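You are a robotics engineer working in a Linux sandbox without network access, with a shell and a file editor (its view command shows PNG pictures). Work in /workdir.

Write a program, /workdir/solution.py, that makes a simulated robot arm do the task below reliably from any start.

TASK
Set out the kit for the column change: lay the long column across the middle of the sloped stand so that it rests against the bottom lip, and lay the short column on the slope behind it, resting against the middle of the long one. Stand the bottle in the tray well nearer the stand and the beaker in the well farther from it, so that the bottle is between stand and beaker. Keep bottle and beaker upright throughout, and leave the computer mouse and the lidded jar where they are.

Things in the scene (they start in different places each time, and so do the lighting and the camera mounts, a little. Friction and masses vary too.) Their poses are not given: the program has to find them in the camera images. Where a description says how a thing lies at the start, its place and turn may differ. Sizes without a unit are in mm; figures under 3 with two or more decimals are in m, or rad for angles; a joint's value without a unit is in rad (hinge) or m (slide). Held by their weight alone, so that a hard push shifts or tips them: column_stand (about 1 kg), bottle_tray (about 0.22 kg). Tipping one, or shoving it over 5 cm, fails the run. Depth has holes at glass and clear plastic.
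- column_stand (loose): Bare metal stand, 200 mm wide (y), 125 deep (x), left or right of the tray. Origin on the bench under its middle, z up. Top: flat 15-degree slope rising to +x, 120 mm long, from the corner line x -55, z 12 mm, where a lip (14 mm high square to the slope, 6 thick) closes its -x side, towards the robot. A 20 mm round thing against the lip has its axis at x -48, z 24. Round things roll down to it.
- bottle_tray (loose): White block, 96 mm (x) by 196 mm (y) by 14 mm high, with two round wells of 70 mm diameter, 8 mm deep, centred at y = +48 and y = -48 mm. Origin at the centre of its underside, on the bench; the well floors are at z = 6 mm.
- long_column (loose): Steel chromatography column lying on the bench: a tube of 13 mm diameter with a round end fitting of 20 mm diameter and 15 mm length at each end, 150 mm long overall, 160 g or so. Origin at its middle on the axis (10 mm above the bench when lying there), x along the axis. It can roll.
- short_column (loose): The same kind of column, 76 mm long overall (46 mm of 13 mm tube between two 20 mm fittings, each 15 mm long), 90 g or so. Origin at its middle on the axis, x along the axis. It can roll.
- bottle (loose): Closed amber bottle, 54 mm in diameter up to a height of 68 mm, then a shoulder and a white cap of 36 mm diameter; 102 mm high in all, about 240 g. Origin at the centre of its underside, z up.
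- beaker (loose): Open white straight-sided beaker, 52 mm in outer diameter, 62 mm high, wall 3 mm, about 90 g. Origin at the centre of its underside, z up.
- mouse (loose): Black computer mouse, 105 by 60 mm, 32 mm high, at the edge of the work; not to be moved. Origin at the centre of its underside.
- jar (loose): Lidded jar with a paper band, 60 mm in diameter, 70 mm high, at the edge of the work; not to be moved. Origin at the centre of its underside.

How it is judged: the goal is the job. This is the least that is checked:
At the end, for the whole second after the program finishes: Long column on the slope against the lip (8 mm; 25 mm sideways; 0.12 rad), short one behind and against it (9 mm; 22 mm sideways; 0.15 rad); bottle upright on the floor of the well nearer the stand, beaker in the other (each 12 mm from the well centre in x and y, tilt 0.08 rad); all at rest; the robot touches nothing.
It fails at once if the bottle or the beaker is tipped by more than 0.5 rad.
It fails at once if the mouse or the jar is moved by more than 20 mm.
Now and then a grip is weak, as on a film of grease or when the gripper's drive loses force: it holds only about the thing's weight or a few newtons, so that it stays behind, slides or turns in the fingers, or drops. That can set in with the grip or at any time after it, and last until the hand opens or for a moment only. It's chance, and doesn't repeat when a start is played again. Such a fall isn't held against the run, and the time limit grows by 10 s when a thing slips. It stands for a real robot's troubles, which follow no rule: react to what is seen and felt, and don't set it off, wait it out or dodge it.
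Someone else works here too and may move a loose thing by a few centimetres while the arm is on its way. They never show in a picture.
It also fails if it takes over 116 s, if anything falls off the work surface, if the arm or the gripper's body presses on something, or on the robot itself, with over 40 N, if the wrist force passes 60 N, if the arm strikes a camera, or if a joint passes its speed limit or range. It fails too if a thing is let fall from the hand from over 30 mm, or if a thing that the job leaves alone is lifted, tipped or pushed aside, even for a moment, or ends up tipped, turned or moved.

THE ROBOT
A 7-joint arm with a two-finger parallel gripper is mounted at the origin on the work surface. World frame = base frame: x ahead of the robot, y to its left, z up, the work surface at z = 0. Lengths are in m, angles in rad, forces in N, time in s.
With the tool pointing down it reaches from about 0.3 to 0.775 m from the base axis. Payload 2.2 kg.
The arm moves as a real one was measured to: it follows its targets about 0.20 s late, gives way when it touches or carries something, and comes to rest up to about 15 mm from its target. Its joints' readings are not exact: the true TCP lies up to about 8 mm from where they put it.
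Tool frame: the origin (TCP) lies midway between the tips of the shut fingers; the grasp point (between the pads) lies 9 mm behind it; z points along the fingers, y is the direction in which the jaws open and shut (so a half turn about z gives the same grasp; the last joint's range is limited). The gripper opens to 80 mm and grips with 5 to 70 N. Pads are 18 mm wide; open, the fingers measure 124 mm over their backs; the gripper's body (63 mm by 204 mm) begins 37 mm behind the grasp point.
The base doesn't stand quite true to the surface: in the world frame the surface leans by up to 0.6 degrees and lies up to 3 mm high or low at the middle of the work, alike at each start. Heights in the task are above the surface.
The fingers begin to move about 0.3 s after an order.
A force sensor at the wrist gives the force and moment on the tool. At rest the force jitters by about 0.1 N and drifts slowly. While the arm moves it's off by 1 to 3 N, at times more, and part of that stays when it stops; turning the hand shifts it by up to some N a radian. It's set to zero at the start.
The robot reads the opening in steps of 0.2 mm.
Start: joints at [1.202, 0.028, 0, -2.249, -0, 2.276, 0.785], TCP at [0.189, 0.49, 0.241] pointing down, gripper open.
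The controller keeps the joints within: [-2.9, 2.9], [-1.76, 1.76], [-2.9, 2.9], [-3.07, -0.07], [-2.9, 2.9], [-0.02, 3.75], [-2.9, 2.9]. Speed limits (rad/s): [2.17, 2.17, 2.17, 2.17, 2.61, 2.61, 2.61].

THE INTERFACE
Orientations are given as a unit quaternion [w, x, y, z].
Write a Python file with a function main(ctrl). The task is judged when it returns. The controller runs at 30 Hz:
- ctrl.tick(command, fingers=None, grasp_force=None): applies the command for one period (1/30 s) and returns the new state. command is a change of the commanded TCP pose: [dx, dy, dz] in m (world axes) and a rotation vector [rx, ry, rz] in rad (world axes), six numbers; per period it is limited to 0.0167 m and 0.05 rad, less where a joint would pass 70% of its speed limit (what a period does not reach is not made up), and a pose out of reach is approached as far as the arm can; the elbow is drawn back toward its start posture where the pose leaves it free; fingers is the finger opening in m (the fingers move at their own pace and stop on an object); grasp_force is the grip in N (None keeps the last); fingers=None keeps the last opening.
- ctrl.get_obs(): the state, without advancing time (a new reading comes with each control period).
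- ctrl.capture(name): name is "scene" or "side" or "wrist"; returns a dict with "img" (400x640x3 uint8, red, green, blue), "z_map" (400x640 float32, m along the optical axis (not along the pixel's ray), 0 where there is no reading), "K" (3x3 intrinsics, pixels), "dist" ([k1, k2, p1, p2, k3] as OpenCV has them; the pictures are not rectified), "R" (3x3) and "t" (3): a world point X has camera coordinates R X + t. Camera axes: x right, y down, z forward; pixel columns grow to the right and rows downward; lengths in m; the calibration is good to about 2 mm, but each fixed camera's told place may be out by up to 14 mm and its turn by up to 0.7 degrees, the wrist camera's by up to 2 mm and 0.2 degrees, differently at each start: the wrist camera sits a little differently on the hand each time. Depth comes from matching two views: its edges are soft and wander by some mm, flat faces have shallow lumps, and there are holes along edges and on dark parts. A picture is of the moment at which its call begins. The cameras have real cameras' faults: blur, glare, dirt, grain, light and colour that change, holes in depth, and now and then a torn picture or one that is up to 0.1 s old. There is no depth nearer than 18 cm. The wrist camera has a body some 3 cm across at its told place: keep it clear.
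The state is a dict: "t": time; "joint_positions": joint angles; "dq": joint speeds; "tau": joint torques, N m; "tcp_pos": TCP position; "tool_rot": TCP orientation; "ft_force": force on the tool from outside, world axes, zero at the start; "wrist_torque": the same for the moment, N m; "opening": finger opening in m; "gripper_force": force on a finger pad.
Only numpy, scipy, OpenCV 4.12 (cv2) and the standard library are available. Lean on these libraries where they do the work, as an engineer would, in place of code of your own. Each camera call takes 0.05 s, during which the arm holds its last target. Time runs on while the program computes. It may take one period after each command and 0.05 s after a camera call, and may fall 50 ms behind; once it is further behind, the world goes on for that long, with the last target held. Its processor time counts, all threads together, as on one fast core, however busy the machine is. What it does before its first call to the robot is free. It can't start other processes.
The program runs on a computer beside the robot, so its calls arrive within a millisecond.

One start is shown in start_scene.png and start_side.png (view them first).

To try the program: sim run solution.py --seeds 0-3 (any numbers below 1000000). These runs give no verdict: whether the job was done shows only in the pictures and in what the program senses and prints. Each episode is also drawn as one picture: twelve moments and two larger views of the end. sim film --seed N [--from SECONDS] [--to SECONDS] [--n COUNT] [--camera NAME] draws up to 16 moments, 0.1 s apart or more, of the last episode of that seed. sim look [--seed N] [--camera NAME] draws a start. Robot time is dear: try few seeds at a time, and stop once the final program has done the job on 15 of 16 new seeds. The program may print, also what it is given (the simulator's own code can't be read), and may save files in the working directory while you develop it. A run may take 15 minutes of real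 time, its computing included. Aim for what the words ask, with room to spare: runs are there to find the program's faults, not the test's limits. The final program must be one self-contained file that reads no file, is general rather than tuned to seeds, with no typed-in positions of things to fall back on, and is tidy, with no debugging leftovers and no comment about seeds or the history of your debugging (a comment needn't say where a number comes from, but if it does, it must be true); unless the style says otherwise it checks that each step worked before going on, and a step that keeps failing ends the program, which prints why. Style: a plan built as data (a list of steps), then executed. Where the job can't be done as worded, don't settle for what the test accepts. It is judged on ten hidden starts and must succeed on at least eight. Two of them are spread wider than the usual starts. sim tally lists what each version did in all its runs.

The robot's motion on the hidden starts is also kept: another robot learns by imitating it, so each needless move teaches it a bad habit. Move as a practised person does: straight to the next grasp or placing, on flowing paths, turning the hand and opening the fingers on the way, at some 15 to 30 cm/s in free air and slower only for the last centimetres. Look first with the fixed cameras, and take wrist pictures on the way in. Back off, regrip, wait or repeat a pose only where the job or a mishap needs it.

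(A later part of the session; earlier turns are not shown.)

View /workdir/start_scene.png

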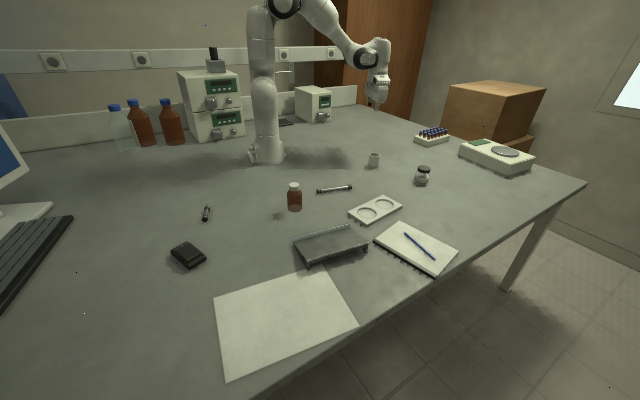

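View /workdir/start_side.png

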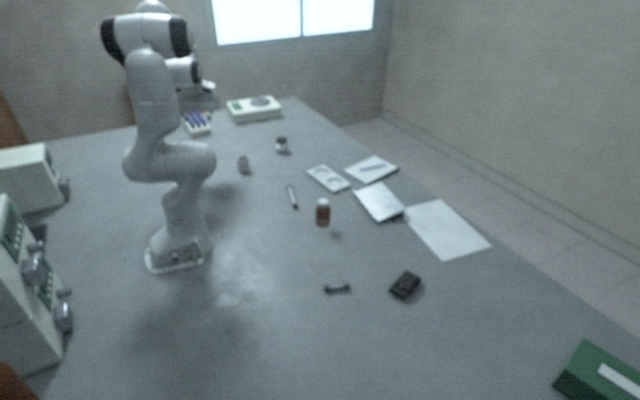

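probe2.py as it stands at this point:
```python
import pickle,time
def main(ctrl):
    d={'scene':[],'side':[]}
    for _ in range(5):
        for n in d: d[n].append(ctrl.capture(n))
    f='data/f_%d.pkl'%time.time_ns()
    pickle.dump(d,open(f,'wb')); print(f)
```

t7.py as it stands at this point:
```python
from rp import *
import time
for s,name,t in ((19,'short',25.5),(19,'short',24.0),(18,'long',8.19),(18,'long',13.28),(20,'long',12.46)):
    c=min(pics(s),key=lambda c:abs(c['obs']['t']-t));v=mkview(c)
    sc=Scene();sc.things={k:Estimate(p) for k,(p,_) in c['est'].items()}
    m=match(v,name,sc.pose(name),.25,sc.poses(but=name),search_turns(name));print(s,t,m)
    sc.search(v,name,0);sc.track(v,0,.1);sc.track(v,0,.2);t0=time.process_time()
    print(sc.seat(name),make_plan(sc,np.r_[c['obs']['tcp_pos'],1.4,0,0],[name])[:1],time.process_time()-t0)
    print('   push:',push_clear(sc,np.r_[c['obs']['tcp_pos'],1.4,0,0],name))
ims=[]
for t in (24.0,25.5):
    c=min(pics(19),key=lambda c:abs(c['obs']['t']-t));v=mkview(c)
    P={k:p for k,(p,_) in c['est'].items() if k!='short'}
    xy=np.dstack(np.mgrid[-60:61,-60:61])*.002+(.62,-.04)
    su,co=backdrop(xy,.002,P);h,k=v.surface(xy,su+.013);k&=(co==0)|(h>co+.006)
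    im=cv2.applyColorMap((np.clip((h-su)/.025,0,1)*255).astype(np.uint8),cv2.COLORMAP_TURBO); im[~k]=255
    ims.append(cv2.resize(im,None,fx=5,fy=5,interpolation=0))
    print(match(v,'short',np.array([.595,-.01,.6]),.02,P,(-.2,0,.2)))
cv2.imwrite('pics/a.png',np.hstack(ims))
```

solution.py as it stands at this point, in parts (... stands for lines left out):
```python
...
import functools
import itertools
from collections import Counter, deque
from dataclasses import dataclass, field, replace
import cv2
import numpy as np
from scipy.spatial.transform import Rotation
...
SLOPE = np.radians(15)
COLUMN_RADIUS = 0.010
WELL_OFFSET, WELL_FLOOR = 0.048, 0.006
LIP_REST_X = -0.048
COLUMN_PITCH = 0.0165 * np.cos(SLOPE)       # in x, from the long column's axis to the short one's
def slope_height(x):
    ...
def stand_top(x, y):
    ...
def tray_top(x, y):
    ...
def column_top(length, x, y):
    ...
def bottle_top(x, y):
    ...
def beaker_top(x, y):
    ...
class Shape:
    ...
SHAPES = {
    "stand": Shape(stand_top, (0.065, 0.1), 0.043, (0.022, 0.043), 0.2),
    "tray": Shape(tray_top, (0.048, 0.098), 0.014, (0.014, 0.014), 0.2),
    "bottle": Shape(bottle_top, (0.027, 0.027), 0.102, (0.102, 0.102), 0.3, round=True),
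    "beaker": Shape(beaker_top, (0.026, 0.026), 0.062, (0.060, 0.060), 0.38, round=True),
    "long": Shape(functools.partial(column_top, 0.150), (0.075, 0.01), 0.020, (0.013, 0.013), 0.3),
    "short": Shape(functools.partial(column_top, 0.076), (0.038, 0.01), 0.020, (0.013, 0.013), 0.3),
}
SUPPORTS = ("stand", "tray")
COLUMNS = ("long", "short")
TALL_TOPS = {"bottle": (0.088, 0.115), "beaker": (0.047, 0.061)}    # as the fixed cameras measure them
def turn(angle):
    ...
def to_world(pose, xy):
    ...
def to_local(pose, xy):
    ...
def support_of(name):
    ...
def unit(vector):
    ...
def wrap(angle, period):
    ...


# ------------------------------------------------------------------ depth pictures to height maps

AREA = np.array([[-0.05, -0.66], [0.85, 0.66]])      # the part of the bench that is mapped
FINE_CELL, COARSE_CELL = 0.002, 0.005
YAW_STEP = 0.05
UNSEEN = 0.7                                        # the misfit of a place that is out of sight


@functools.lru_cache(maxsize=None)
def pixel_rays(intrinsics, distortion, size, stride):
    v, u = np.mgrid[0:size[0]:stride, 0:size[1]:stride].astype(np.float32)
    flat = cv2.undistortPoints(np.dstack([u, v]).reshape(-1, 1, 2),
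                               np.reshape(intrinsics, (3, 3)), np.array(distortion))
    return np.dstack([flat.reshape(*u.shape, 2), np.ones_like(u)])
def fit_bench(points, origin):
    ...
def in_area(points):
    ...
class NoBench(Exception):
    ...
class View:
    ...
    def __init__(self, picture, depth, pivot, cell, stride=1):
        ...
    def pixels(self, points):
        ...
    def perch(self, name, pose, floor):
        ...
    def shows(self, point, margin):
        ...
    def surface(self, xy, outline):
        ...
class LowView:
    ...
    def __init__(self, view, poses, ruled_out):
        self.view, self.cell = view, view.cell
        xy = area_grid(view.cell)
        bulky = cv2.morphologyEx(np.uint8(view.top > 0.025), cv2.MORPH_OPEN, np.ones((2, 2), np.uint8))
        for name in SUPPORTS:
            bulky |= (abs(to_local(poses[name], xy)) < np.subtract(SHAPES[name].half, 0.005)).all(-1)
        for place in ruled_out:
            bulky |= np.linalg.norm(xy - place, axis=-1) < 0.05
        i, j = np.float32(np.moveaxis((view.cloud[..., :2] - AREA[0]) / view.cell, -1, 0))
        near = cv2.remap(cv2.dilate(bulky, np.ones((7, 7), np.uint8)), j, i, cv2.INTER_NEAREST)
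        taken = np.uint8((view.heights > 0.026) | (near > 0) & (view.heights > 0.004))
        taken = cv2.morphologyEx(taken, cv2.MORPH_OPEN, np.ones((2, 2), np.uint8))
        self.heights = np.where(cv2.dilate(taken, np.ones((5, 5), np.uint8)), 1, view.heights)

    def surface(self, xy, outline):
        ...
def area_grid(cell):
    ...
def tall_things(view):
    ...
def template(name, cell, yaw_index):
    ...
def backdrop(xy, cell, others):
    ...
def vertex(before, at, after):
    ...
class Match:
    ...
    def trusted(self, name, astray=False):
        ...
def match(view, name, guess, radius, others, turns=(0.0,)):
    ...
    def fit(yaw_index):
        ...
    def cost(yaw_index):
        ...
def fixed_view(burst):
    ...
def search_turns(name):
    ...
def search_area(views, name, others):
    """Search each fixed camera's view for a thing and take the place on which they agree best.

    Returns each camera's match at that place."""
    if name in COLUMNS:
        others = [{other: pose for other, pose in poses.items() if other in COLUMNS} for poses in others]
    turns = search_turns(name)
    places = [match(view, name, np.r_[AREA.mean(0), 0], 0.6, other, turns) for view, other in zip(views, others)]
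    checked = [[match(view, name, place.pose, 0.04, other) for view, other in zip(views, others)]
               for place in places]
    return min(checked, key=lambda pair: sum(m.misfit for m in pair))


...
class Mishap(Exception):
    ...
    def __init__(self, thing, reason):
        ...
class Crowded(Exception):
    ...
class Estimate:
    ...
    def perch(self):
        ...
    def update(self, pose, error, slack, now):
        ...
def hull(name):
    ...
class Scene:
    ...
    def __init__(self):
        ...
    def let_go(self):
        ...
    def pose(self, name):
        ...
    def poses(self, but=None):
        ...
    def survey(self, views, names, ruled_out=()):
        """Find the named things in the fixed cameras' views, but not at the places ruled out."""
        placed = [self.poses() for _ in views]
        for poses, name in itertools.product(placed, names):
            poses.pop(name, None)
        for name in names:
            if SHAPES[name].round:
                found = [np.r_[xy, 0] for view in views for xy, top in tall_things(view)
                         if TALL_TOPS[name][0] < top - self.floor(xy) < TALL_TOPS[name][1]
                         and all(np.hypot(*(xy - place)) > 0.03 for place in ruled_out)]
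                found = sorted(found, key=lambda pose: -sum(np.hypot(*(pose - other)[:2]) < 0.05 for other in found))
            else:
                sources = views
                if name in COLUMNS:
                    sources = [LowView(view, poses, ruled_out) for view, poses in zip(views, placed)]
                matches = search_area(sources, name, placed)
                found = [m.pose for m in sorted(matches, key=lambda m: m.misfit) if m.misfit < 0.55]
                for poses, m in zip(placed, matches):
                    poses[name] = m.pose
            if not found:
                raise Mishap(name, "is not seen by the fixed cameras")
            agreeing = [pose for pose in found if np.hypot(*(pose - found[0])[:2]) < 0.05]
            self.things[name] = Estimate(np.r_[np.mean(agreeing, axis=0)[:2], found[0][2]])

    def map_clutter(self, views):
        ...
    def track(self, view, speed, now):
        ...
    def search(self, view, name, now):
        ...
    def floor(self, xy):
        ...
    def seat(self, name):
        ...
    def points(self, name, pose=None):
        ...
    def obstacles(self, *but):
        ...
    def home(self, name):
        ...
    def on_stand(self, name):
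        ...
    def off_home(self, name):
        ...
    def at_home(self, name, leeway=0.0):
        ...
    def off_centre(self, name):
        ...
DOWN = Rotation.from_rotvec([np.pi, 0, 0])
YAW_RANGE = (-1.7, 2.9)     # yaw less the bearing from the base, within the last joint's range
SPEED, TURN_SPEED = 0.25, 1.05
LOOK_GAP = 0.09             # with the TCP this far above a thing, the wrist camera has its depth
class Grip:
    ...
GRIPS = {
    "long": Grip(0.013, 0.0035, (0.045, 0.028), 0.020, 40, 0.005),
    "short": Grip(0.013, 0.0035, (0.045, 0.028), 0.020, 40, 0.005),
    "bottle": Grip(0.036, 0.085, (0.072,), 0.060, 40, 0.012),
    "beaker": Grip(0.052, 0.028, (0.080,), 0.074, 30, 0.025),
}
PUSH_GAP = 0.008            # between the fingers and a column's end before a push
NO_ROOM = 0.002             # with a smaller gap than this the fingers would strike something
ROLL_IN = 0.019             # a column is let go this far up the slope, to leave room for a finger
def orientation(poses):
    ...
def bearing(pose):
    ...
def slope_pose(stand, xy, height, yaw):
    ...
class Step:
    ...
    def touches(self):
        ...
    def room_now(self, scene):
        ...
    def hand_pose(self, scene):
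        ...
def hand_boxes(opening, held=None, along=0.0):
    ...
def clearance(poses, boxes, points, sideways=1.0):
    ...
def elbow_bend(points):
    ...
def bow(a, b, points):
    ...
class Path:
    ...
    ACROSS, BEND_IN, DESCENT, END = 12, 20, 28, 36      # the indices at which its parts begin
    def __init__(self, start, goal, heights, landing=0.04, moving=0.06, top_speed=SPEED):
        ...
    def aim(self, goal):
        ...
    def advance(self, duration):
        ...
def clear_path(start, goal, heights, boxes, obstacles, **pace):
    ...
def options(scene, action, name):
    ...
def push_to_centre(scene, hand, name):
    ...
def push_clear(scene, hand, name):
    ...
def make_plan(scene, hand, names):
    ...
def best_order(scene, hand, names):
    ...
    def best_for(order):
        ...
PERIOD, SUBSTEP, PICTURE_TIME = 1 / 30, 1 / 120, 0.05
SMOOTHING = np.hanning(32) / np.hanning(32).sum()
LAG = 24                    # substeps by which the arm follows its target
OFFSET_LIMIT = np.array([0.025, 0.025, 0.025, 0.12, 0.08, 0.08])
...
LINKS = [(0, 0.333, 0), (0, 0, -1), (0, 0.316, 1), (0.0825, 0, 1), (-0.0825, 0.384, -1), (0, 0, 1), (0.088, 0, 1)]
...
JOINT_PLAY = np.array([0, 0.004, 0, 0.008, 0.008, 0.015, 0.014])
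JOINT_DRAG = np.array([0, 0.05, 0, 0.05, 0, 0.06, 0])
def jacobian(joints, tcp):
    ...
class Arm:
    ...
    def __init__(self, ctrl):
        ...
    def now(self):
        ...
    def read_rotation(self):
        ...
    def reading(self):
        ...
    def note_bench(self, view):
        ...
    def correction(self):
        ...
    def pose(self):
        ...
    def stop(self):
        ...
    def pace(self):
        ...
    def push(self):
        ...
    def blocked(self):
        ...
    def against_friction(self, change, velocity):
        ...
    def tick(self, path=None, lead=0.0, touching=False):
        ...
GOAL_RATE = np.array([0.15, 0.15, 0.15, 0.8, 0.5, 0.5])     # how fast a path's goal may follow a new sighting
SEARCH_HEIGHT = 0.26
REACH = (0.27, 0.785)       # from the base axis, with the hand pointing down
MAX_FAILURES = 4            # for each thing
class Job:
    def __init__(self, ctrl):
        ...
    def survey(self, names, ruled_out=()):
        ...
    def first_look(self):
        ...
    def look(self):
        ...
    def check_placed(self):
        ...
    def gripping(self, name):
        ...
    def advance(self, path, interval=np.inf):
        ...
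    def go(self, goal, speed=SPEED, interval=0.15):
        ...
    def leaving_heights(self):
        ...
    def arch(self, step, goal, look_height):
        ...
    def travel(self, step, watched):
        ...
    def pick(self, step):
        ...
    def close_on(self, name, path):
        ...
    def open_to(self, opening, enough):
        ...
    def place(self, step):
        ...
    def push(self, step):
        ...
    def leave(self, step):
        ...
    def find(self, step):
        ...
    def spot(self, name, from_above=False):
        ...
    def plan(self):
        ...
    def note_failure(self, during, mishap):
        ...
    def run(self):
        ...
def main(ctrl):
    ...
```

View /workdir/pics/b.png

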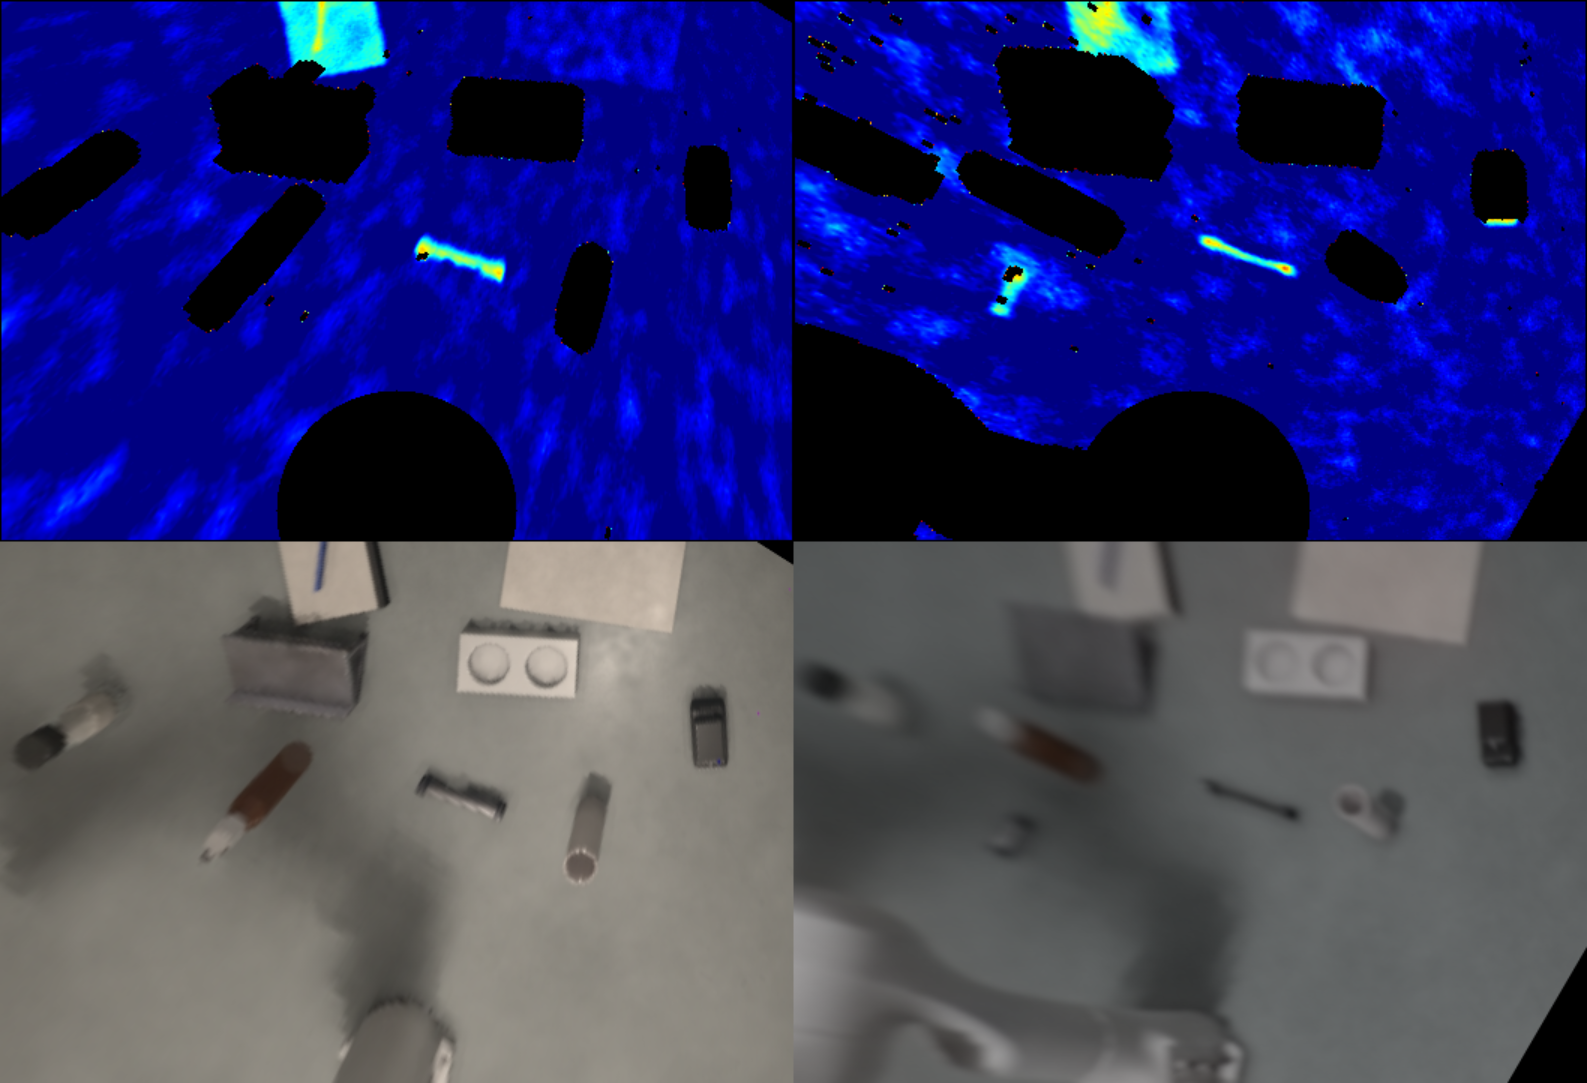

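```bash
cd /workdir && sim run probe2.py --seeds 300-319 > p.txt; python3 - <<'P'
import re,os
for l in open('p.txt'):
    m=re.match(r'seed (\d+):',l)
    if m: s=m.group(1)
    m=re.search(r'data/f_\d+.pkl',l)
    if m: os.rename(m.group(0),'data/fix_%s.pkl'%s)
P
cat > t7.py <<'P'
from solution import *
import glob,pickle,time,sys
np.set_printoptions(precision=2,suppress=True,linewidth=200,floatmode='fixed')
for f in sorted(glob.glob('data/fix_*')):
    d=pickle.load(open(f,'rb'))
    m=[fixed_view(d[n]) for n in ('scene','side')]
    P=[{},{}];line='%3s'%f[9:-4]
    for n in SUPPORTS:
        r=search_area(m,n,P)
        for p,x in zip(P,r): p[n]=x.pose
    L=[LowView(v,p,()) for v,p in zip(m,P)];O=[{},{}]
    for n in ('long','short'):
        r=search_area(L,n,O)
        b=min(r,key=lambda x:x.misfit).pose
        line+=' | %s %s %s =%.2f'%(n,b[:2],' '.join('%.2f/%.2f'%(x.misfit,x.seen) for x in r),sum(x.misfit for x in r))
        if n=='long':
            for o,x in zip(O,r): o[n]=x.pose
    L=[LowView(v,p,[b[:2]]) for v,p in zip(m,P)]
    r2=search_area(L,'short',O)
    line+=' | next %s %s =%.2f  margin %.2f'%(min(r2,key=lambda x:x.misfit).pose[:2],' '.join('%.2f/%.2f'%(x.misfit,x.seen) for x in r2),sum(x.misfit for x in r2),sum(x.misfit for x in r2)-sum(x.misfit for x in r))
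    print(line)
P
python3 t7.py > before.txt; cat before.txt
```

```text
 10 | long [0.48 0.28] 0.26/0.99 0.30/1.00 =0.55 | short [ 0.54 -0.11] 0.29/1.00 0.34/0.93 =0.63 | next [0.02 0.38] 0.50/1.00 0.65/0.06 =1.15  margin 0.52
100 | long [0.44 0.00] 0.28/1.00 0.34/1.00 =0.62 | short [0.39 0.35] 0.30/0.99 0.37/1.00 =0.67 | next [ 0.48 -0.49] 0.70/0.06 0.46/0.36 =1.17  margin 0.50
101 | long [ 0.41 -0.39] 0.24/0.99 0.28/1.00 =0.53 | short [ 0.49 -0.04] 0.29/1.00 0.31/0.97 =0.60 | next [-0.01  0.62] 0.47/0.99 0.70/0.00 =1.17  margin 0.58
102 | long [0.43 0.19] 0.27/0.84 0.35/0.97 =0.62 | short [ 0.43 -0.21] 0.27/1.00 0.30/0.82 =0.57 | next [ 0.44 -0.51] 0.70/0.00 0.44/0.45 =1.14  margin 0.57
103 | long [0.54 0.02] 0.27/0.97 0.29/0.91 =0.56 | short [0.36 0.33] 0.28/1.00 0.32/1.00 =0.60 | next [ 0.72 -0.19] 0.70/1.00 0.51/0.59 =1.21  margin 0.61
104 | long [ 0.41 -0.14] 0.26/0.97 0.34/0.99 =0.60 | short [0.49 0.15] 0.27/1.00 0.25/1.00 =0.52 | next [0.77 0.04] 0.72/0.99 0.45/0.96 =1.17  margin 0.65
105 | long [ 0.45 -0.03] 0.31/0.99 0.29/1.00 =0.60 | short [ 0.32 -0.39] 0.31/1.00 0.26/1.00 =0.57 | next [-0.03  0.44] 0.50/0.78 0.68/0.06 =1.18  margin 0.62
106 | long [ 0.51 -0.20] 0.28/0.93 0.33/0.72 =0.61 | short [0.53 0.01] 0.27/0.92 0.33/0.75 =0.60 | next [ 0.52 -0.45] 0.72/0.02 0.46/0.40 =1.18  margin 0.58
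107 | long [ 0.40 -0.28] 0.24/1.00 0.34/0.98 =0.57 | short [0.38 0.24] 0.41/0.52 0.27/0.99 =0.69 | next [ 0.81 -0.22] 0.70/1.00 0.53/0.92 =1.22  margin 0.54
 11 | long [ 0.49 -0.02] 0.31/0.95 0.30/0.99 =0.61 | short [ 0.40 -0.42] 0.29/0.93 0.27/0.95 =0.56 | next [0.74 0.16] 0.69/1.00 0.51/0.93 =1.19  margin 0.63
 12 | long [0.48 0.08] 0.29/1.00 0.32/0.99 =0.60 | short [ 0.43 -0.18] 0.27/1.00 0.30/1.00 =0.57 | next [ 0.80 -0.25] 0.69/0.95 0.45/1.00 =1.14  margin 0.57
 13 | long [0.43 0.16] 0.30/0.89 0.38/0.89 =0.67 | short [ 0.49 -0.07] 0.28/1.00 0.28/1.00 =0.56 | next [-0.01  0.55] 0.50/1.00 0.70/0.00 =1.20  margin 0.63
 14 | long [0.44 0.13] 0.28/0.95 0.29/1.00 =0.57 | short [0.36 0.38] 0.38/1.00 0.38/0.95 =0.76 | next [0.24 0.03] 0.72/0.79 0.46/1.00 =1.18  margin 0.42
 15 | long [ 0.47 -0.16] 0.30/0.88 0.30/1.00 =0.60 | short [ 0.38 -0.36] 0.29/1.00 0.24/0.99 =0.53 | next [0.77 0.04] 0.62/1.00 0.50/1.00 =1.13  margin 0.60
 16 | long [ 0.40 -0.42] 0.27/0.99 0.28/0.99 =0.54 | short [0.44 0.34] 0.42/0.93 0.48/1.00 =0.90 | next [-0.01 -0.19] 0.59/0.37 0.70/0.00 =1.29  margin 0.39
 17 | long [0.47 0.09] 0.30/0.96 0.40/0.90 =0.70 | short [ 0.39 -0.21] 0.23/0.98 0.47/0.22 =0.70 | next [0.60 0.02] 0.70/0.00 0.51/0.63 =1.21  margin 0.52
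 18 | long [ 0.53 -0.01] 0.27/0.96 0.33/0.92 =0.60 | short [0.48 0.15] 0.38/0.95 0.27/0.86 =0.65 | next [ 0.51 -0.50] 0.72/0.04 0.49/0.38 =1.21  margin 0.56
 19 | long [0.46 0.23] 0.46/0.33 0.39/0.91 =0.85 | short [ 0.52 -0.04] 0.36/0.87 0.31/1.00 =0.66 | next [ 0.53 -0.36] 0.71/0.01 0.42/0.58 =1.13  margin 0.47
 20 | long [ 0.53 -0.13] 0.25/0.98 0.33/0.98 =0.58 | short [0.41 0.28] 0.36/0.98 0.39/0.99 =0.75 | next [-0.02  0.50] 0.56/0.90 0.70/-0.00 =1.26  margin 0.50
200 | long [ 0.42 -0.11] 0.26/0.99 0.33/1.00 =0.59 | short [ 0.48 -0.52] 0.69/0.27 0.38/0.52 =1.08 | next [0.36 0.30] 0.70/-0.00 0.40/0.89 =1.10  margin 0.03
 21 | long [0.42 0.15] 0.29/0.95 0.28/0.99 =0.57 | short [0.36 0.45] 0.44/1.00 0.36/0.68 =0.80 | next [ 0.75 -0.17] 0.69/1.00 0.47/1.00 =1.17  margin 0.36
 22 | long [0.40 0.35] 0.34/0.93 0.26/0.94 =0.61 | short [ 0.45 -0.14] 0.27/0.90 0.31/0.86 =0.58 | next [ 0.46 -0.51] 0.70/0.23 0.40/0.57 =1.10  margin 0.52
 23 | long [0.30 0.37] 0.33/0.84 0.38/0.97 =0.71 | short [ 0.38 -0.25] 0.30/0.82 0.24/1.00 =0.54 | next [0.37 0.21] 0.71/0.01 0.44/1.00 =1.15  margin 0.61
 24 | long [ 0.31 -0.34] 0.32/0.97 0.28/1.00 =0.59 | short [0.30 0.38] 0.36/0.99 0.45/1.00 =0.81 | next [0.84 0.37] 0.70/0.00 0.51/0.81 =1.21  margin 0.40
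 25 | long [0.49 0.23] 0.23/0.94 0.28/0.97 =0.51 | short [ 0.54 -0.06] 0.28/0.93 0.23/1.00 =0.51 | next [ 0.80 -0.22] 0.70/0.82 0.42/1.00 =1.12  margin 0.62
300 | long [ 0.38 -0.34] 0.23/0.98 0.26/0.99 =0.49 | short [0.31 0.34] 0.44/0.98 0.36/0.96 =0.79 | next [-0.01  0.31] 0.46/1.00 0.70/0.00 =1.16  margin 0.36
301 | long [0.51 0.05] 0.25/0.99 0.29/0.96 =0.54 | short [ 0.43 -0.17] 0.35/0.97 0.30/0.74 =0.65 | next [0.82 0.05] 0.68/0.96 0.50/0.64 =1.18  margin 0.53
302 | long [0.44 0.44] 0.34/0.89 0.36/0.90 =0.71 | short [ 0.51 -0.12] 0.28/0.99 0.28/0.96 =0.56 | next [0.28 0.52] 0.49/1.00 0.67/1.00 =1.16  margin 0.60
303 | long [0.50 0.12] 0.27/0.96 0.43/0.28 =0.71 | short [0.31 0.33] 0.38/0.78 0.36/1.00 =0.73 | next [ 0.84 -0.33] 0.66/0.54 0.49/0.77 =1.15  margin 0.42
304 | long [0.49 0.22] 0.30/1.00 0.36/0.72 =0.66 | short [ 0.52 -0.10] 0.28/1.00 0.36/0.70 =0.64 | next [ 0.52 -0.47] 0.71/0.16 0.43/0.43 =1.14  margin 0.50
305 | long [ 0.30 -0.37] 0.28/0.98 0.30/0.99 =0.58 | short [0.48 0.13] 0.38/0.98 0.25/0.95 =0.63 | next [ 0.82 -0.35] 0.65/1.00 0.48/0.92 =1.13  margin 0.49
306 | long [0.42 0.35] 0.32/0.91 0.41/0.91 =0.73 | short [ 0.47 -0.22] 0.31/0.95 0.30/0.96 =0.60 | next [0.07 0.43] 0.52/1.00 0.70/-0.00 =1.22  margin 0.62
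307 | long [ 0.46 -0.10] 0.27/1.00 0.31/1.00 =0.57 | short [0.46 0.15] 0.26/0.95 0.40/0.84 =0.66 | next [ 0.52 -0.51] 0.72/0.02 0.44/0.34 =1.16  margin 0.49
308 | long [0.38 0.31] 0.28/0.96 0.33/0.93 =0.60 | short [ 0.41 -0.38] 0.33/1.00 0.26/1.00 =0.59 | next [0.76 0.04] 0.70/1.00 0.51/1.00 =1.21  margin 0.62
309 | long [0.33 0.36] 0.34/0.99 0.36/0.93 =0.70 | short [ 0.36 -0.26] 0.29/1.00 0.26/0.92 =0.55 | next [-0.03  0.22] 0.54/0.74 0.70/0.00 =1.24  margin 0.70
310 | long [ 0.44 -0.22] 0.28/0.96 0.31/0.93 =0.59 | short [0.36 0.32] 0.33/1.00 0.35/0.99 =0.68 | next [-0.02  0.47] 0.49/1.00 0.70/0.00 =1.19  margin 0.52
311 | long [ 0.43 -0.09] 0.30/0.93 0.26/1.00 =0.56 | short [0.44 0.31] 0.32/0.96 0.38/0.99 =0.70 | next [0.03 0.30] 0.59/1.00 0.70/-0.00 =1.29  margin 0.59
312 | long [ 0.53 -0.03] 0.31/0.87 0.36/1.00 =0.68 | short [0.38 0.31] 0.38/0.89 0.41/0.95 =0.78 | next [0.27 0.09] 0.65/1.00 0.55/1.00 =1.20  margin 0.42
313 | long [ 0.44 -0.01] 0.25/0.96 0.25/0.95 =0.50 | short [ 0.28 -0.32] 0.37/1.00 0.24/0.99 =0.61 | next [ 0.77 -0.21] 0.66/0.98 0.50/1.00 =1.16  margin 0.55
314 | long [0.36 0.40] 0.32/0.94 0.32/0.90 =0.63 | short [ 0.53 -0.12] 0.26/1.00 0.34/0.94 =0.60 | next [0.84 0.57] 0.70/0.00 0.49/0.95 =1.19  margin 0.59
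315 | long [ 0.41 -0.15] 0.28/1.00 0.30/0.96 =0.58 | short [ 0.37 -0.36] 0.35/0.98 0.25/1.00 =0.59 | next [-0.04  0.40] 0.70/0.00 0.47/0.44 =1.17  margin 0.57
316 | long [0.49 0.04] 0.29/0.95 0.34/0.87 =0.62 | short [ 0.28 -0.32] 0.31/1.00 0.26/0.94 =0.57 | next [0.45 0.18] 0.67/1.00 0.58/0.95 =1.25  margin 0.68
317 | long [ 0.39 -0.32] 0.28/0.95 0.30/1.00 =0.58 | short [0.55 0.01] 0.28/1.00 0.28/0.86 =0.56 | next [ 0.53 -0.47] 0.70/0.01 0.44/0.37 =1.14  margin 0.58
318 | long [ 0.44 -0.15] 0.26/0.92 0.33/0.92 =0.58 | short [0.37 0.32] 0.36/0.97 0.43/0.82 =0.80 | next [0.25 0.18] 0.57/0.81 0.76/1.00 =1.33  margin 0.54
319 | long [0.39 0.41] 0.35/0.95 0.36/0.84 =0.71 | short [0.48 0.00] 0.28/0.99 0.38/0.94 =0.66 | next [ 0.25 -0.03] 0.49/1.00 0.69/0.94 =1.19  margin 0.52
```

```bash
cd /workdir && cat > t8.py <<'P'
import solution as S
from solution import *
import glob,pickle,time,sys,re
from multiprocessing import Pool
truth={}
for l in open('before.txt'):
    v=re.findall(r'\[\s*(\S+)\s+(\S+)\]',l); truth[l.split()[0]]=dict(long=np.float64(v[0]),short=np.float64(v[2 if l.split()[0]=='200' else 1]))
def one(f):
    cv2.setNumThreads(1)
    key=f[9:-4];d=pickle.load(open(f,'rb'))
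    m=[fixed_view(d[n]) for n in ('scene','side')]
    P=[{},{}]
    for n in SUPPORTS:
        r=search_area(m,n,P)
        for p,x in zip(P,r): p[n]=x.pose
    out=[]
    for hide,cam in [(None,None)]+list(itertools.product(COLUMNS,(0,1))):
        if key=='200' and (hide,cam)==('short',1): continue
        L=[LowView(v,p,()) for v,p in zip(m,P)];O=[{},{}]
        if hide:
            c=truth[key][hide]; near=np.linalg.norm(m[cam].cloud[...,:2]-c,axis=-1)<SHAPES[hide].half[0]+0.03
            L[cam].heights=np.where(near,1,L[cam].heights).astype(np.float32)
        ok=True
        for n in COLUMNS:
            r=search_area(L,n,O); b=min(r,key=lambda x:x.misfit)
            if not(np.hypot(*(b.pose[:2]-truth[key][n]))<0.045 and b.misfit<.55):
                ok=False; why=(n,b.pose[:2].round(2).tolist(),[(round(x.misfit,2),round(x.seen,2)) for x in r]); break
            for o,x in zip(O,r): o[n]=x.pose
        out.append((key,hide,cam,ok,None if ok else why))
    return out
if __name__=='__main__':
    R=sum(Pool(8).map(one,sorted(glob.glob('data/fix_*'))),[])
    for r in R:
        if not r[3]: print(r)
    print(Counter((r[1],r[2]) for r in R if not r[3]),len(R))
P
time python3 t8.py
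```

```text
('10', 'long', 0, False, ('long', [0.53, -0.09], [(0.48, 1.0), (0.49, 0.93)]))
('10', 'long', 1, False, ('long', [0.54, -0.13], [(0.48, 1.0), (0.45, 0.91)]))
('100', 'long', 0, False, ('long', [0.38, 0.35], [(0.4, 0.95), (0.54, 0.97)]))
('101', 'long', 0, False, ('long', [0.51, -0.06], [(0.43, 0.81), (0.49, 0.83)]))
('101', 'long', 1, False, ('long', [0.51, -0.06], [(0.43, 0.81), (0.49, 0.83)]))
('102', 'long', 0, False, ('long', [0.41, -0.2], [(0.46, 1.0), (0.58, 0.94)]))
('103', 'long', 0, False, ('long', [0.36, 0.33], [(0.42, 1.0), (0.5, 1.0)]))
('103', 'long', 1, False, ('long', [0.36, 0.33], [(0.42, 1.0), (0.5, 1.0)]))
('104', 'long', 0, False, ('long', [0.49, 0.15], [(0.5, 0.89), (0.49, 1.0)]))
('105', 'long', 0, False, ('long', [0.3, -0.38], [(0.44, 1.0), (0.5, 1.0)]))
('105', 'long', 1, False, ('long', [0.81, 0.03], [(0.51, 0.75), (0.46, 0.74)]))
('106', 'long', 0, False, ('long', [0.53, 0.04], [(0.51, 0.97), (0.51, 0.78)]))
('11', 'long', 0, False, ('long', [0.41, -0.43], [(0.47, 0.93), (0.48, 0.98)]))
('11', 'long', 1, False, ('long', [0.41, -0.43], [(0.47, 0.93), (0.48, 0.98)]))
('12', 'long', 0, False, ('long', [0.4, -0.2], [(0.46, 0.81), (0.53, 1.0)]))
('13', 'long', 0, False, ('long', [0.5, -0.05], [(0.51, 1.0), (0.36, 0.93)]))
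('13', 'long', 1, False, ('long', [0.5, -0.05], [(0.51, 1.0), (0.36, 0.93)]))
('15', 'long', 1, False, ('long', [0.81, 0.05], [(0.52, 0.72), (0.44, 0.8)]))
('17', 'long', 0, False, ('long', [0.36, -0.21], [(0.48, 0.76), (0.6, 0.45)]))
('18', 'long', 0, False, ('long', [0.5, 0.12], [(0.46, 0.72), (0.49, 0.88)]))
('19', 'long', 0, False, ('long', [0.53, -0.03], [(0.52, 0.48), (0.47, 1.0)]))
('19', 'long', 1, False, ('long', [0.53, -0.03], [(0.52, 0.48), (0.47, 1.0)]))
('20', 'long', 0, False, ('long', [0.39, 0.28], [(0.36, 0.59), (0.51, 0.99)]))
('20', 'long', 1, False, ('long', [0.39, 0.28], [(0.36, 0.61), (0.5, 0.97)]))
('200', None, None, False, ('short', [0.48, -0.52], [(0.69, 0.27), (0.38, 0.52)]))
('200', 'long', 0, False, ('long', [0.8, 0.04], [(0.51, 0.72), (0.48, 0.82)]))
('200', 'long', 1, False, ('short', [0.48, -0.52], [(0.69, 0.27), (0.38, 0.52)]))
('200', 'short', 0, False, ('short', [0.48, -0.52], [(0.69, 0.27), (0.38, 0.52)]))
('23', 'long', 0, False, ('long', [0.4, -0.24], [(0.48, 0.67), (0.5, 1.0)]))
('23', 'long', 1, False, ('long', [0.4, -0.24], [(0.48, 0.67), (0.5, 1.0)]))
('24', 'long', 1, False, ('long', [0.31, 0.37], [(0.5, 0.77), (0.48, 1.0)]))
('25', 'long', 0, False, ('long', [0.54, -0.07], [(0.48, 0.73), (0.46, 1.0)]))
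('300', 'long', 0, False, ('long', [0.32, 0.34], [(0.35, 0.98), (0.52, 0.97)]))
('301', 'long', 0, False, ('long', [0.42, -0.21], [(0.52, 0.98), (0.4, 0.36)]))
('301', 'long', 1, False, ('long', [0.42, -0.21], [(0.52, 0.98), (0.4, 0.36)]))
('302', 'long', 0, False, ('long', [0.52, -0.09], [(0.53, 0.98), (0.39, 0.77)]))
('302', 'long', 1, False, ('long', [0.52, -0.09], [(0.53, 0.99), (0.38, 0.74)]))
('303', 'long', 0, False, ('long', [0.35, 0.32], [(0.51, 0.79), (0.53, 0.98)]))
('304', 'long', 0, False, ('long', [0.52, -0.07], [(0.39, 0.8), (0.39, 0.52)]))
('304', 'long', 1, False, ('long', [0.52, -0.07], [(0.39, 0.8), (0.39, 0.52)]))
('305', 'long', 0, False, ('long', [0.48, 0.13], [(0.48, 0.97), (0.46, 0.93)]))
('305', 'long', 1, False, ('long', [0.48, 0.13], [(0.48, 0.97), (0.46, 0.93)]))
('306', 'long', 0, False, ('long', [0.44, -0.21], [(0.43, 0.87), (0.4, 0.53)]))
('306', 'long', 1, False, ('long', [0.44, -0.21], [(0.43, 0.87), (0.4, 0.53)]))
('308', 'long', 0, False, ('long', [0.43, -0.41], [(0.42, 0.89), (0.45, 0.91)]))
('308', 'long', 1, False, ('long', [0.43, -0.41], [(0.42, 0.89), (0.45, 0.91)]))
('309', 'long', 0, False, ('long', [0.38, -0.27], [(0.49, 1.0), (0.44, 0.97)]))
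('309', 'long', 1, False, ('long', [0.38, -0.27], [(0.49, 1.0), (0.44, 0.97)]))
('310', 'long', 0, False, ('long', [0.36, 0.32], [(0.34, 1.0), (0.51, 0.98)]))
('310', 'long', 1, False, ('long', [0.36, 0.32], [(0.34, 1.0), (0.51, 0.98)]))
('311', 'long', 0, False, ('long', [0.44, 0.32], [(0.51, 0.99), (0.46, 0.97)]))
('311', 'long', 1, False, ('long', [0.44, 0.32], [(0.51, 0.99), (0.46, 0.97)]))
('312', 'long', 0, False, ('long', [0.54, 0.03], [(0.7, 0.0), (0.36, 0.73)]))
('313', 'long', 0, False, ('long', [0.28, -0.32], [(0.39, 1.0), (0.51, 0.99)]))
('314', 'long', 0, False, ('long', [0.53, -0.11], [(0.47, 1.0), (0.43, 0.97)]))
('314', 'long', 1, False, ('long', [0.53, -0.1], [(0.47, 1.0), (0.44, 0.97)]))
('316', 'long', 0, False, ('long', [0.26, -0.3], [(0.45, 1.0), (0.54, 0.97)]))
('317', 'long', 0, False, ('long', [0.53, -0.01], [(0.5, 0.84), (0.4, 0.59)]))
('317', 'long', 1, False, ('long', [0.53, -0.01], [(0.5, 0.84), (0.4, 0.59)]))
('319', 'long', 0, False, ('long', [0.8, 0.03], [(0.52, 0.72), (0.51, 0.79)]))
Counter({('long', 0): 35, ('long', 1): 23, (None, None): 1, ('short', 0): 1}) 224

real	0m13.969s
user	0m53.196s
sys	0m0.986s
```

```bash
cd /workdir && cp solution.py solution_v13.py && python3 - <<'P'
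s=open('solution.py').read()
def rep(a,b):
    global s
    assert s.count(a)==1,(s.count(a),a)
    s=s.replace(a,b)
rep('''        for name in SUPPORTS:
            bulky |= (abs''','''        bulky |= cv2.morphologyEx(np.uint8(view.top > 0.009), cv2.MORPH_OPEN, np.ones((9, 9), np.uint8))
        for name in SUPPORTS:
            bulky |= (abs''')
rep('''    return min(checked, key=lambda pair: sum(m.misfit for m in pair))''','''    return min(checked, key=lambda pair: sum(m.seen * (m.misfit - PLAUSIBLE) for m in pair))''')
rep('''if m.misfit < 0.55]''','''if m.misfit < PLAUSIBLE]''')
rep('''is out of sight
''','''is out of sight
PLAUSIBLE = 0.55                                    # from afar, a lower misfit speaks for a place, a higher against
''')
open('solution.py','w').write(s)
P
python3 t8.py
```

```text
('100', 'short', 0, False, ('short', [0.81, 0.18], [(0.41, 0.74), (0.53, 0.21)]))
('12', 'long', 0, False, ('long', [0.74, 0.1], [(0.34, 0.99), (0.45, 0.97)]))
('13', 'long', 0, False, ('long', [0.5, -0.05], [(0.51, 1.0), (0.36, 0.93)]))
('16', 'short', 0, False, ('short', [0.83, 0.19], [(0.36, 0.53), (0.54, 0.56)]))
('16', 'short', 1, False, ('short', [0.83, 0.19], [(0.36, 0.53), (0.54, 0.56)]))
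('17', 'long', 0, False, ('long', [0.83, 0.11], [(0.39, 0.99), (0.49, 0.99)]))
('17', 'short', 0, False, ('short', [0.84, 0.07], [(0.41, 0.98), (0.66, 0.98)]))
('19', 'long', 1, False, ('long', [0.53, -0.03], [(0.5, 0.38), (0.47, 1.0)]))
('21', 'short', 0, False, ('short', [0.74, 0.05], [(0.36, 0.97), (0.69, 0.08)]))
('21', 'short', 1, False, ('short', [0.74, 0.05], [(0.36, 0.97), (0.69, 0.08)]))
('24', 'short', 0, False, ('short', [0.73, 0.15], [(0.51, 1.0), (0.5, 0.97)]))
('300', 'short', 1, False, ('short', [0.81, 0.17], [(0.34, 0.66), (0.67, 0.59)]))
('301', 'short', 1, False, ('short', [0.84, 0.16], [(0.35, 0.58), (0.7, 0.0)]))
('302', 'long', 0, False, ('long', [0.74, 0.1], [(0.32, 0.97), (0.59, 0.98)]))
('302', 'long', 1, False, ('long', [0.74, 0.1], [(0.32, 0.97), (0.59, 0.98)]))
('303', 'long', 0, False, ('long', [0.8, 0.17], [(0.38, 0.76), (0.64, 0.94)]))
('303', 'short', 1, False, ('short', [0.83, 0.17], [(0.36, 0.69), (0.74, 0.52)]))
('304', 'long', 0, False, ('long', [0.52, -0.07], [(0.39, 0.8), (0.39, 0.52)]))
('306', 'long', 0, False, ('long', [0.44, -0.21], [(0.43, 0.87), (0.4, 0.53)]))
('308', 'long', 0, False, ('long', [0.43, -0.41], [(0.42, 0.89), (0.45, 0.91)]))
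('310', 'short', 0, False, ('short', [0.83, 0.14], [(0.35, 0.99), (0.62, 0.29)]))
('312', None, None, False, ('short', [0.75, 0.17], [(0.38, 0.91), (0.64, 0.23)]))
('312', 'long', 0, False, ('long', [0.79, 0.17], [(0.31, 0.86), (0.65, 0.13)]))
('312', 'long', 1, False, ('short', [0.75, 0.17], [(0.38, 0.91), (0.64, 0.23)]))
('312', 'short', 0, False, ('short', [0.75, 0.17], [(0.38, 0.91), (0.64, 0.23)]))
('312', 'short', 1, False, ('short', [0.75, 0.17], [(0.38, 0.91), (0.64, 0.23)]))
('314', 'short', 0, False, ('short', [0.73, 0.17], [(0.68, 0.99), (0.34, 0.65)]))
('319', 'short', 0, False, ('short', [0.76, 0.16], [(0.35, 0.84), (0.56, 0.26)]))
Counter({('short', 0): 9, ('long', 0): 9, ('short', 1): 6, ('long', 1): 3, (None, None): 1}) 224
```

```bash
cd /workdir && for v in "0.015 8" "0.018 6" "0.9 6"; do set -- $v; sed -i -E "s/view.top > [0-9.]+\), cv2.MORPH_OPEN, np.ones\(\(([6-9]), [6-9]\)/view.top > $1), cv2.MORPH_OPEN, np.ones(($2, $2)/" solution.py; grep -n "bulky |= cv2" solution.py; python3 t8.py; done
```

```text
235:        bulky |= cv2.morphologyEx(np.uint8(view.top > 0.015), cv2.MORPH_OPEN, np.ones((8, 8), np.uint8))
('13', 'long', 0, False, ('long', [0.5, -0.05], [(0.51, 1.0), (0.36, 0.93)]))
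('19', 'long', 1, False, ('long', [0.53, -0.03], [(0.52, 0.48), (0.47, 1.0)]))
('24', 'short', 0, False, ('short', [-0.01, 0.57], [(0.52, 0.98), (0.7, 0.0)]))
('303', 'long', 0, False, ('long', [0.35, 0.32], [(0.51, 0.79), (0.53, 0.98)]))
('304', 'long', 0, False, ('long', [0.52, -0.07], [(0.39, 0.8), (0.39, 0.52)]))
('306', 'long', 0, False, ('long', [0.44, -0.21], [(0.43, 0.87), (0.4, 0.53)]))
('308', 'long', 0, False, ('long', [0.43, -0.41], [(0.42, 0.89), (0.45, 0.91)]))
('310', 'long', 0, False, ('long', [0.36, 0.32], [(0.34, 1.0), (0.51, 0.98)]))
('312', 'long', 0, False, ('long', [0.54, 0.03], [(0.7, 0.0), (0.36, 0.73)]))
Counter({('long', 0): 7, ('long', 1): 1, ('short', 0): 1}) 224
235:        bulky |= cv2.morphologyEx(np.uint8(view.top > 0.018), cv2.MORPH_OPEN, np.ones((6, 6), np.uint8))
('13', 'long', 0, False, ('long', [0.5, -0.05], [(0.51, 1.0), (0.36, 0.93)]))
('19', 'long', 1, False, ('long', [0.53, -0.03], [(0.52, 0.48), (0.47, 1.0)]))
('24', 'short', 0, False, ('short', [-0.01, 0.57], [(0.52, 0.98), (0.7, 0.0)]))
('303', 'long', 0, False, ('long', [0.35, 0.32], [(0.51, 0.79), (0.53, 0.98)]))
('304', 'long', 0, False, ('long', [0.52, -0.07], [(0.39, 0.8), (0.39, 0.52)]))
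('306', 'long', 0, False, ('long', [0.44, -0.21], [(0.43, 0.87), (0.4, 0.53)]))
('308', 'long', 0, False, ('long', [0.43, -0.41], [(0.42, 0.89), (0.45, 0.91)]))
('310', 'long', 0, False, ('long', [0.36, 0.32], [(0.34, 1.0), (0.51, 0.98)]))
('312', 'long', 0, False, ('long', [0.54, 0.03], [(0.7, 0.0), (0.36, 0.73)]))
Counter({('long', 0): 7, ('long', 1): 1, ('short', 0): 1}) 224
235:        bulky |= cv2.morphologyEx(np.uint8(view.top > 0.9), cv2.MORPH_OPEN, np.ones((6, 6), np.uint8))
('13', 'long', 0, False, ('long', [0.5, -0.05], [(0.51, 1.0), (0.36, 0.93)]))
('19', 'long', 1, False, ('long', [0.53, -0.03], [(0.52, 0.48), (0.47, 1.0)]))
('200', None, None, False, ('short', [0.48, -0.52], [(0.69, 0.27), (0.38, 0.52)]))
('200', 'long', 0, False, ('short', [0.48, -0.52], [(0.69, 0.27), (0.38, 0.52)]))
('200', 'long', 1, False, ('short', [0.48, -0.52], [(0.69, 0.27), (0.38, 0.52)]))
('200', 'short', 0, False, ('short', [0.48, -0.52], [(0.69, 0.27), (0.38, 0.52)]))
('24', 'short', 0, False, ('short', [-0.01, 0.57], [(0.52, 0.98), (0.7, 0.0)]))
('303', 'long', 0, False, ('long', [0.35, 0.32], [(0.51, 0.79), (0.53, 0.98)]))
('304', 'long', 0, False, ('long', [0.52, -0.07], [(0.39, 0.8), (0.39, 0.52)]))
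('306', 'long', 0, False, ('long', [0.44, -0.21], [(0.43, 0.87), (0.4, 0.53)]))
('308', 'long', 0, False, ('long', [0.43, -0.41], [(0.42, 0.89), (0.45, 0.91)]))
('310', 'long', 0, False, ('long', [0.36, 0.32], [(0.34, 1.0), (0.51, 0.98)]))
('312', 'long', 0, False, ('long', [0.54, 0.03], [(0.7, 0.0), (0.36, 0.73)]))
Counter({('long', 0): 8, ('long', 1): 2, ('short', 0): 2, (None, None): 1}) 224
```

```bash
cd /workdir && python3 - <<'P'
s=open('solution.py').read()
a='''        bulky = cv2.morphologyEx(np.uint8(view.top > 0.025), cv2.MORPH_OPEN, np.ones((2, 2), np.uint8))
        bulky |= cv2.morphologyEx(np.uint8(view.top > 0.9), cv2.MORPH_OPEN, np.ones((6, 6), np.uint8))
'''
b='''        tall = cv2.morphologyEx(np.uint8(view.top > 0.025), cv2.MORPH_OPEN, np.ones((2, 2), np.uint8))
        broad = cv2.morphologyEx(np.uint8(view.top > 0.015), cv2.MORPH_OPEN, np.ones((7, 7), np.uint8))
        bulky = tall | broad
'''
assert a in s
s=s.replace(a,b)
open('solution.py','w').write(s)
P
python3 t8.py | tail -12; python3 t7.py > after.txt; diff <(cut -c1-110 before.txt) <(cut -c1-110 after.txt) | grep '^>' | head -20
cat > t9.py <<'P'
import solution as A, solution_v13 as B, glob, pickle, numpy as np
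for f in sorted(glob.glob('data/fix_*')):
    d=pickle.load(open(f,'rb')); r=[]
    for M in (A,B):
        s=M.Scene(); s.survey([M.fixed_view(d[n]) for n in ('scene','side')],list(M.SHAPES)); r.append(s.poses())
    for n in r[0]:
        if np.hypot(*(r[0][n]-r[1][n])[:2])>0.004: print(f,n,r[0][n].round(3),r[1][n].round(3))
    p=r[0]
    if f[9:-4].startswith('3'): print(f[9:-4],{n:v.round(2).tolist() for n,v in p.items() if n in('stand','tray','bottle','beaker')})
P
python3 t9.py; awk 'length>120{print FNR": "length}' solution.py
```

```text
('13', 'long', 0, False, ('long', [0.5, -0.05], [(0.51, 1.0), (0.36, 0.93)]))
('19', 'long', 1, False, ('long', [0.53, -0.03], [(0.52, 0.48), (0.47, 1.0)]))
('24', 'short', 0, False, ('short', [-0.01, 0.57], [(0.52, 0.98), (0.7, 0.0)]))
('303', 'long', 0, False, ('long', [0.35, 0.32], [(0.51, 0.79), (0.53, 0.98)]))
('304', 'long', 0, False, ('long', [0.52, -0.07], [(0.39, 0.8), (0.39, 0.52)]))
('306', 'long', 0, False, ('long', [0.44, -0.21], [(0.43, 0.87), (0.4, 0.53)]))
('308', 'long', 0, False, ('long', [0.43, -0.41], [(0.42, 0.89), (0.45, 0.91)]))
('310', 'long', 0, False, ('long', [0.36, 0.32], [(0.34, 1.0), (0.51, 0.98)]))
('312', 'long', 0, False, ('long', [0.54, 0.03], [(0.7, 0.0), (0.36, 0.73)]))
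Counter({('long', 0): 7, ('long', 1): 1, ('short', 0): 1}) 224
> 100 | long [0.44 0.00] 0.28/1.00 0.34/1.00 =0.62 | short [0.39 0.35] 0.30/0.99 0.37/1.00 =0.67 | next [ 0.83 -
> 102 | long [0.43 0.19] 0.27/0.84 0.35/0.97 =0.62 | short [ 0.43 -0.21] 0.27/1.00 0.30/0.82 =0.57 | next [ 0.01
> 106 | long [ 0.51 -0.20] 0.28/0.93 0.33/0.72 =0.61 | short [0.53 0.01] 0.27/0.92 0.33/0.75 =0.60 | next [0.19 
> 107 | long [ 0.40 -0.28] 0.24/1.00 0.34/0.98 =0.57 | short [0.38 0.24] 0.41/0.52 0.27/0.99 =0.69 | next [0.27 
>  11 | long [ 0.49 -0.02] 0.31/0.95 0.30/0.99 =0.61 | short [ 0.40 -0.42] 0.29/0.93 0.27/0.95 =0.56 | next [0.0
>  12 | long [0.48 0.08] 0.29/1.00 0.32/0.99 =0.60 | short [ 0.43 -0.18] 0.27/1.00 0.30/1.00 =0.57 | next [0.24 
>  15 | long [ 0.47 -0.16] 0.30/0.88 0.30/1.00 =0.60 | short [ 0.38 -0.36] 0.29/1.00 0.24/0.99 =0.53 | next [0.0
>  18 | long [ 0.53 -0.01] 0.27/0.96 0.33/0.92 =0.60 | short [0.48 0.15] 0.38/0.95 0.27/0.86 =0.65 | next [0.66 
>  19 | long [0.46 0.23] 0.46/0.33 0.39/0.91 =0.85 | short [ 0.52 -0.04] 0.36/0.87 0.31/1.00 =0.66 | next [0.30 
> 200 | long [ 0.42 -0.11] 0.26/0.99 0.33/1.00 =0.59 | short [0.36 0.30] 0.70/-0.00 0.40/0.89 =1.10 | next [0.02
>  21 | long [0.42 0.15] 0.29/0.95 0.28/0.99 =0.57 | short [0.36 0.45] 0.44/1.00 0.36/0.68 =0.80 | next [-0.00  
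>  22 | long [0.40 0.35] 0.34/0.93 0.26/0.94 =0.61 | short [ 0.45 -0.14] 0.27/0.90 0.31/0.86 =0.58 | next [0.83 
> 301 | long [0.51 0.05] 0.25/0.99 0.29/0.96 =0.54 | short [ 0.43 -0.17] 0.35/0.97 0.30/0.74 =0.65 | next [0.00 
> 303 | long [0.50 0.12] 0.27/0.96 0.43/0.28 =0.71 | short [0.31 0.33] 0.38/0.78 0.36/1.00 =0.73 | next [0.11 0.
> 304 | long [0.49 0.22] 0.30/1.00 0.36/0.72 =0.66 | short [ 0.52 -0.10] 0.28/1.00 0.36/0.70 =0.64 | next [ 0.75
> 307 | long [ 0.46 -0.10] 0.27/1.00 0.31/1.00 =0.57 | short [0.46 0.15] 0.26/0.95 0.40/0.84 =0.66 | next [-0.02
> 309 | long [0.33 0.36] 0.34/0.99 0.36/0.93 =0.70 | short [ 0.36 -0.26] 0.29/1.00 0.26/0.92 =0.55 | next [0.38 
> 312 | long [ 0.53 -0.03] 0.31/0.87 0.36/1.00 =0.68 | short [0.38 0.31] 0.38/0.89 0.41/0.95 =0.78 | next [0.15 
> 313 | long [ 0.44 -0.01] 0.25/0.96 0.25/0.95 =0.50 | short [ 0.28 -0.32] 0.37/1.00 0.24/0.99 =0.61 | next [0.0
> 314 | long [0.36 0.40] 0.32/0.94 0.32/0.90 =0.63 | short [ 0.53 -0.12] 0.26/1.00 0.34/0.93 =0.60 | next [0.84 
data/fix_200.pkl short [ 0.361  0.301 -0.608] [ 0.485 -0.524 -1.526]
300 {'stand': [0.66, -0.12, -0.11], 'tray': [0.59, 0.2, 0.09], 'bottle': [0.4399999976158142, 0.07000000029802322, 0.0], 'beaker': [0.5199999809265137, -0.18000000715255737, 0.0]}
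301 {'stand': [0.7, -0.12, 0.19], 'tray': [0.61, 0.18, -0.21], 'bottle': [0.3799999952316284, -0.3100000023841858, 0.0], 'beaker': [0.2800000011920929, 0.3400000035762787, 0.0]}
302 {'stand': [0.63, -0.22, 0.04], 'tray': [0.59, 0.27, 0.08], 'bottle': [0.4699999988079071, -0.27000001072883606, 0.0], 'beaker': [0.550000011920929, 0.009999999776482582, 0.0]}
303 {'stand': [0.61, -0.18, -0.1], 'tray': [0.61, 0.27, 0.16], 'bottle': [0.4300000071525574, 0.0, 0.0], 'beaker': [0.3799999952316284, -0.30000001192092896, 0.0]}
304 {'stand': [0.63, 0.27, 0.07], 'tray': [0.65, -0.21, -0.21], 'bottle': [0.38999998569488525, -0.3400000035762787, 0.0], 'beaker': [0.5099999904632568, 0.019999999552965164, 0.0]}
305 {'stand': [0.65, -0.15, 0.05], 'tray': [0.63, 0.28, 0.0], 'bottle': [0.3799999952316284, 0.1899999976158142, 0.0], 'beaker': [0.4399999976158142, -0.07000000029802322, 0.0]}
306 {'stand': [0.58, -0.09, 0.17], 'tray': [0.63, 0.23, -0.2], 'bottle': [0.3499999940395355, -0.2800000011920929, 0.0], 'beaker': [0.47999998927116394, 0.07000000029802322, 0.0]}
307 {'stand': [0.6, 0.13, 0.19], 'tray': [0.64, -0.16, 0.16], 'bottle': [0.36000001430511475, -0.3799999952316284, 0.0], 'beaker': [0.3700000047683716, 0.23999999463558197, 0.0]}
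308 {'stand': [0.53, -0.18, -0.03], 'tray': [0.62, 0.16, 0.11], 'bottle': [0.46000000834465027, -0.009999999776482582, 0.0], 'beaker': [0.44999998807907104, 0.14000000059604645, 0.0]}
309 {'stand': [0.59, 0.12, 0.05], 'tray': [0.61, -0.24, -0.08], 'bottle': [0.4099999964237213, -0.17000000178813934, 0.0], 'beaker': [0.44999998807907104, 0.12999999523162842, 0.0]}
310 {'stand': [0.61, 0.3, 0.03], 'tray': [0.62, -0.28, 0.09], 'bottle': [0.5099999904632568, -0.029999999329447746, 0.0], 'beaker': [0.5199999809265137, -0.12999999523162842, 0.0]}
311 {'stand': [0.55, 0.15, 0.12], 'tray': [0.6, -0.12, -0.19], 'bottle': [0.3199999928474426, -0.3700000047683716, 0.0], 'beaker': [0.4000000059604645, 0.1599999964237213, 0.0]}
312 {'stand': [0.64, 0.2, -0.23], 'tray': [0.62, -0.19, 0.05], 'bottle': [0.3799999952316284, -0.3700000047683716, 0.0], 'beaker': [0.4699999988079071, 0.05999999865889549, 0.0]}
313 {'stand': [0.56, 0.2, -0.06], 'tray': [0.59, -0.2, 0.06], 'bottle': [0.27000001072883606, 0.33000001311302185, 0.0], 'beaker': [0.4000000059604645, 0.23000000417232513, 0.0]}
314 {'stand': [0.65, -0.17, 0.05], 'tray': [0.6, 0.31, -0.1], 'bottle': [0.47999998927116394, 0.10000000149011612, 0.0], 'beaker': [0.33000001311302185, -0.27000001072883606, 0.0]}
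315 {'stand': [0.58, 0.21, 0.12], 'tray': [0.66, -0.28, 0.1], 'bottle': [0.41999998688697815, 0.4000000059604645, 0.0], 'beaker': [0.4399999976158142, 0.20999999344348907, 0.0]}
316 {'stand': [0.64, 0.13, 0.04], 'tray': [0.67, -0.12, 0.17], 'bottle': [0.5199999809265137, -0.1599999964237213, 0.0], 'beaker': [0.4099999964237213, 0.36000001430511475, 0.0]}
317 {'stand': [0.69, -0.15, 0.14], 'tray': [0.62, 0.27, -0.06], 'bottle': [0.33000001311302185, 0.38999998569488525, 0.0], 'beaker': [0.5199999809265137, -0.10999999940395355, 0.0]}
318 {'stand': [0.54, 0.18, -0.21], 'tray': [0.66, -0.07, 0.0], 'bottle': [0.4399999976158142, 0.029999999329447746, 0.0], 'beaker': [0.3499999940395355, -0.38999998569488525, 0.0]}
319 {'stand': [0.65, -0.17, -0.1], 'tray': [0.63, 0.25, 0.08], 'bottle': [0.3799999952316284, -0.25999999046325684, 0.0], 'beaker': [0.5199999809265137, -0.1899999976158142, 0.0]}
```

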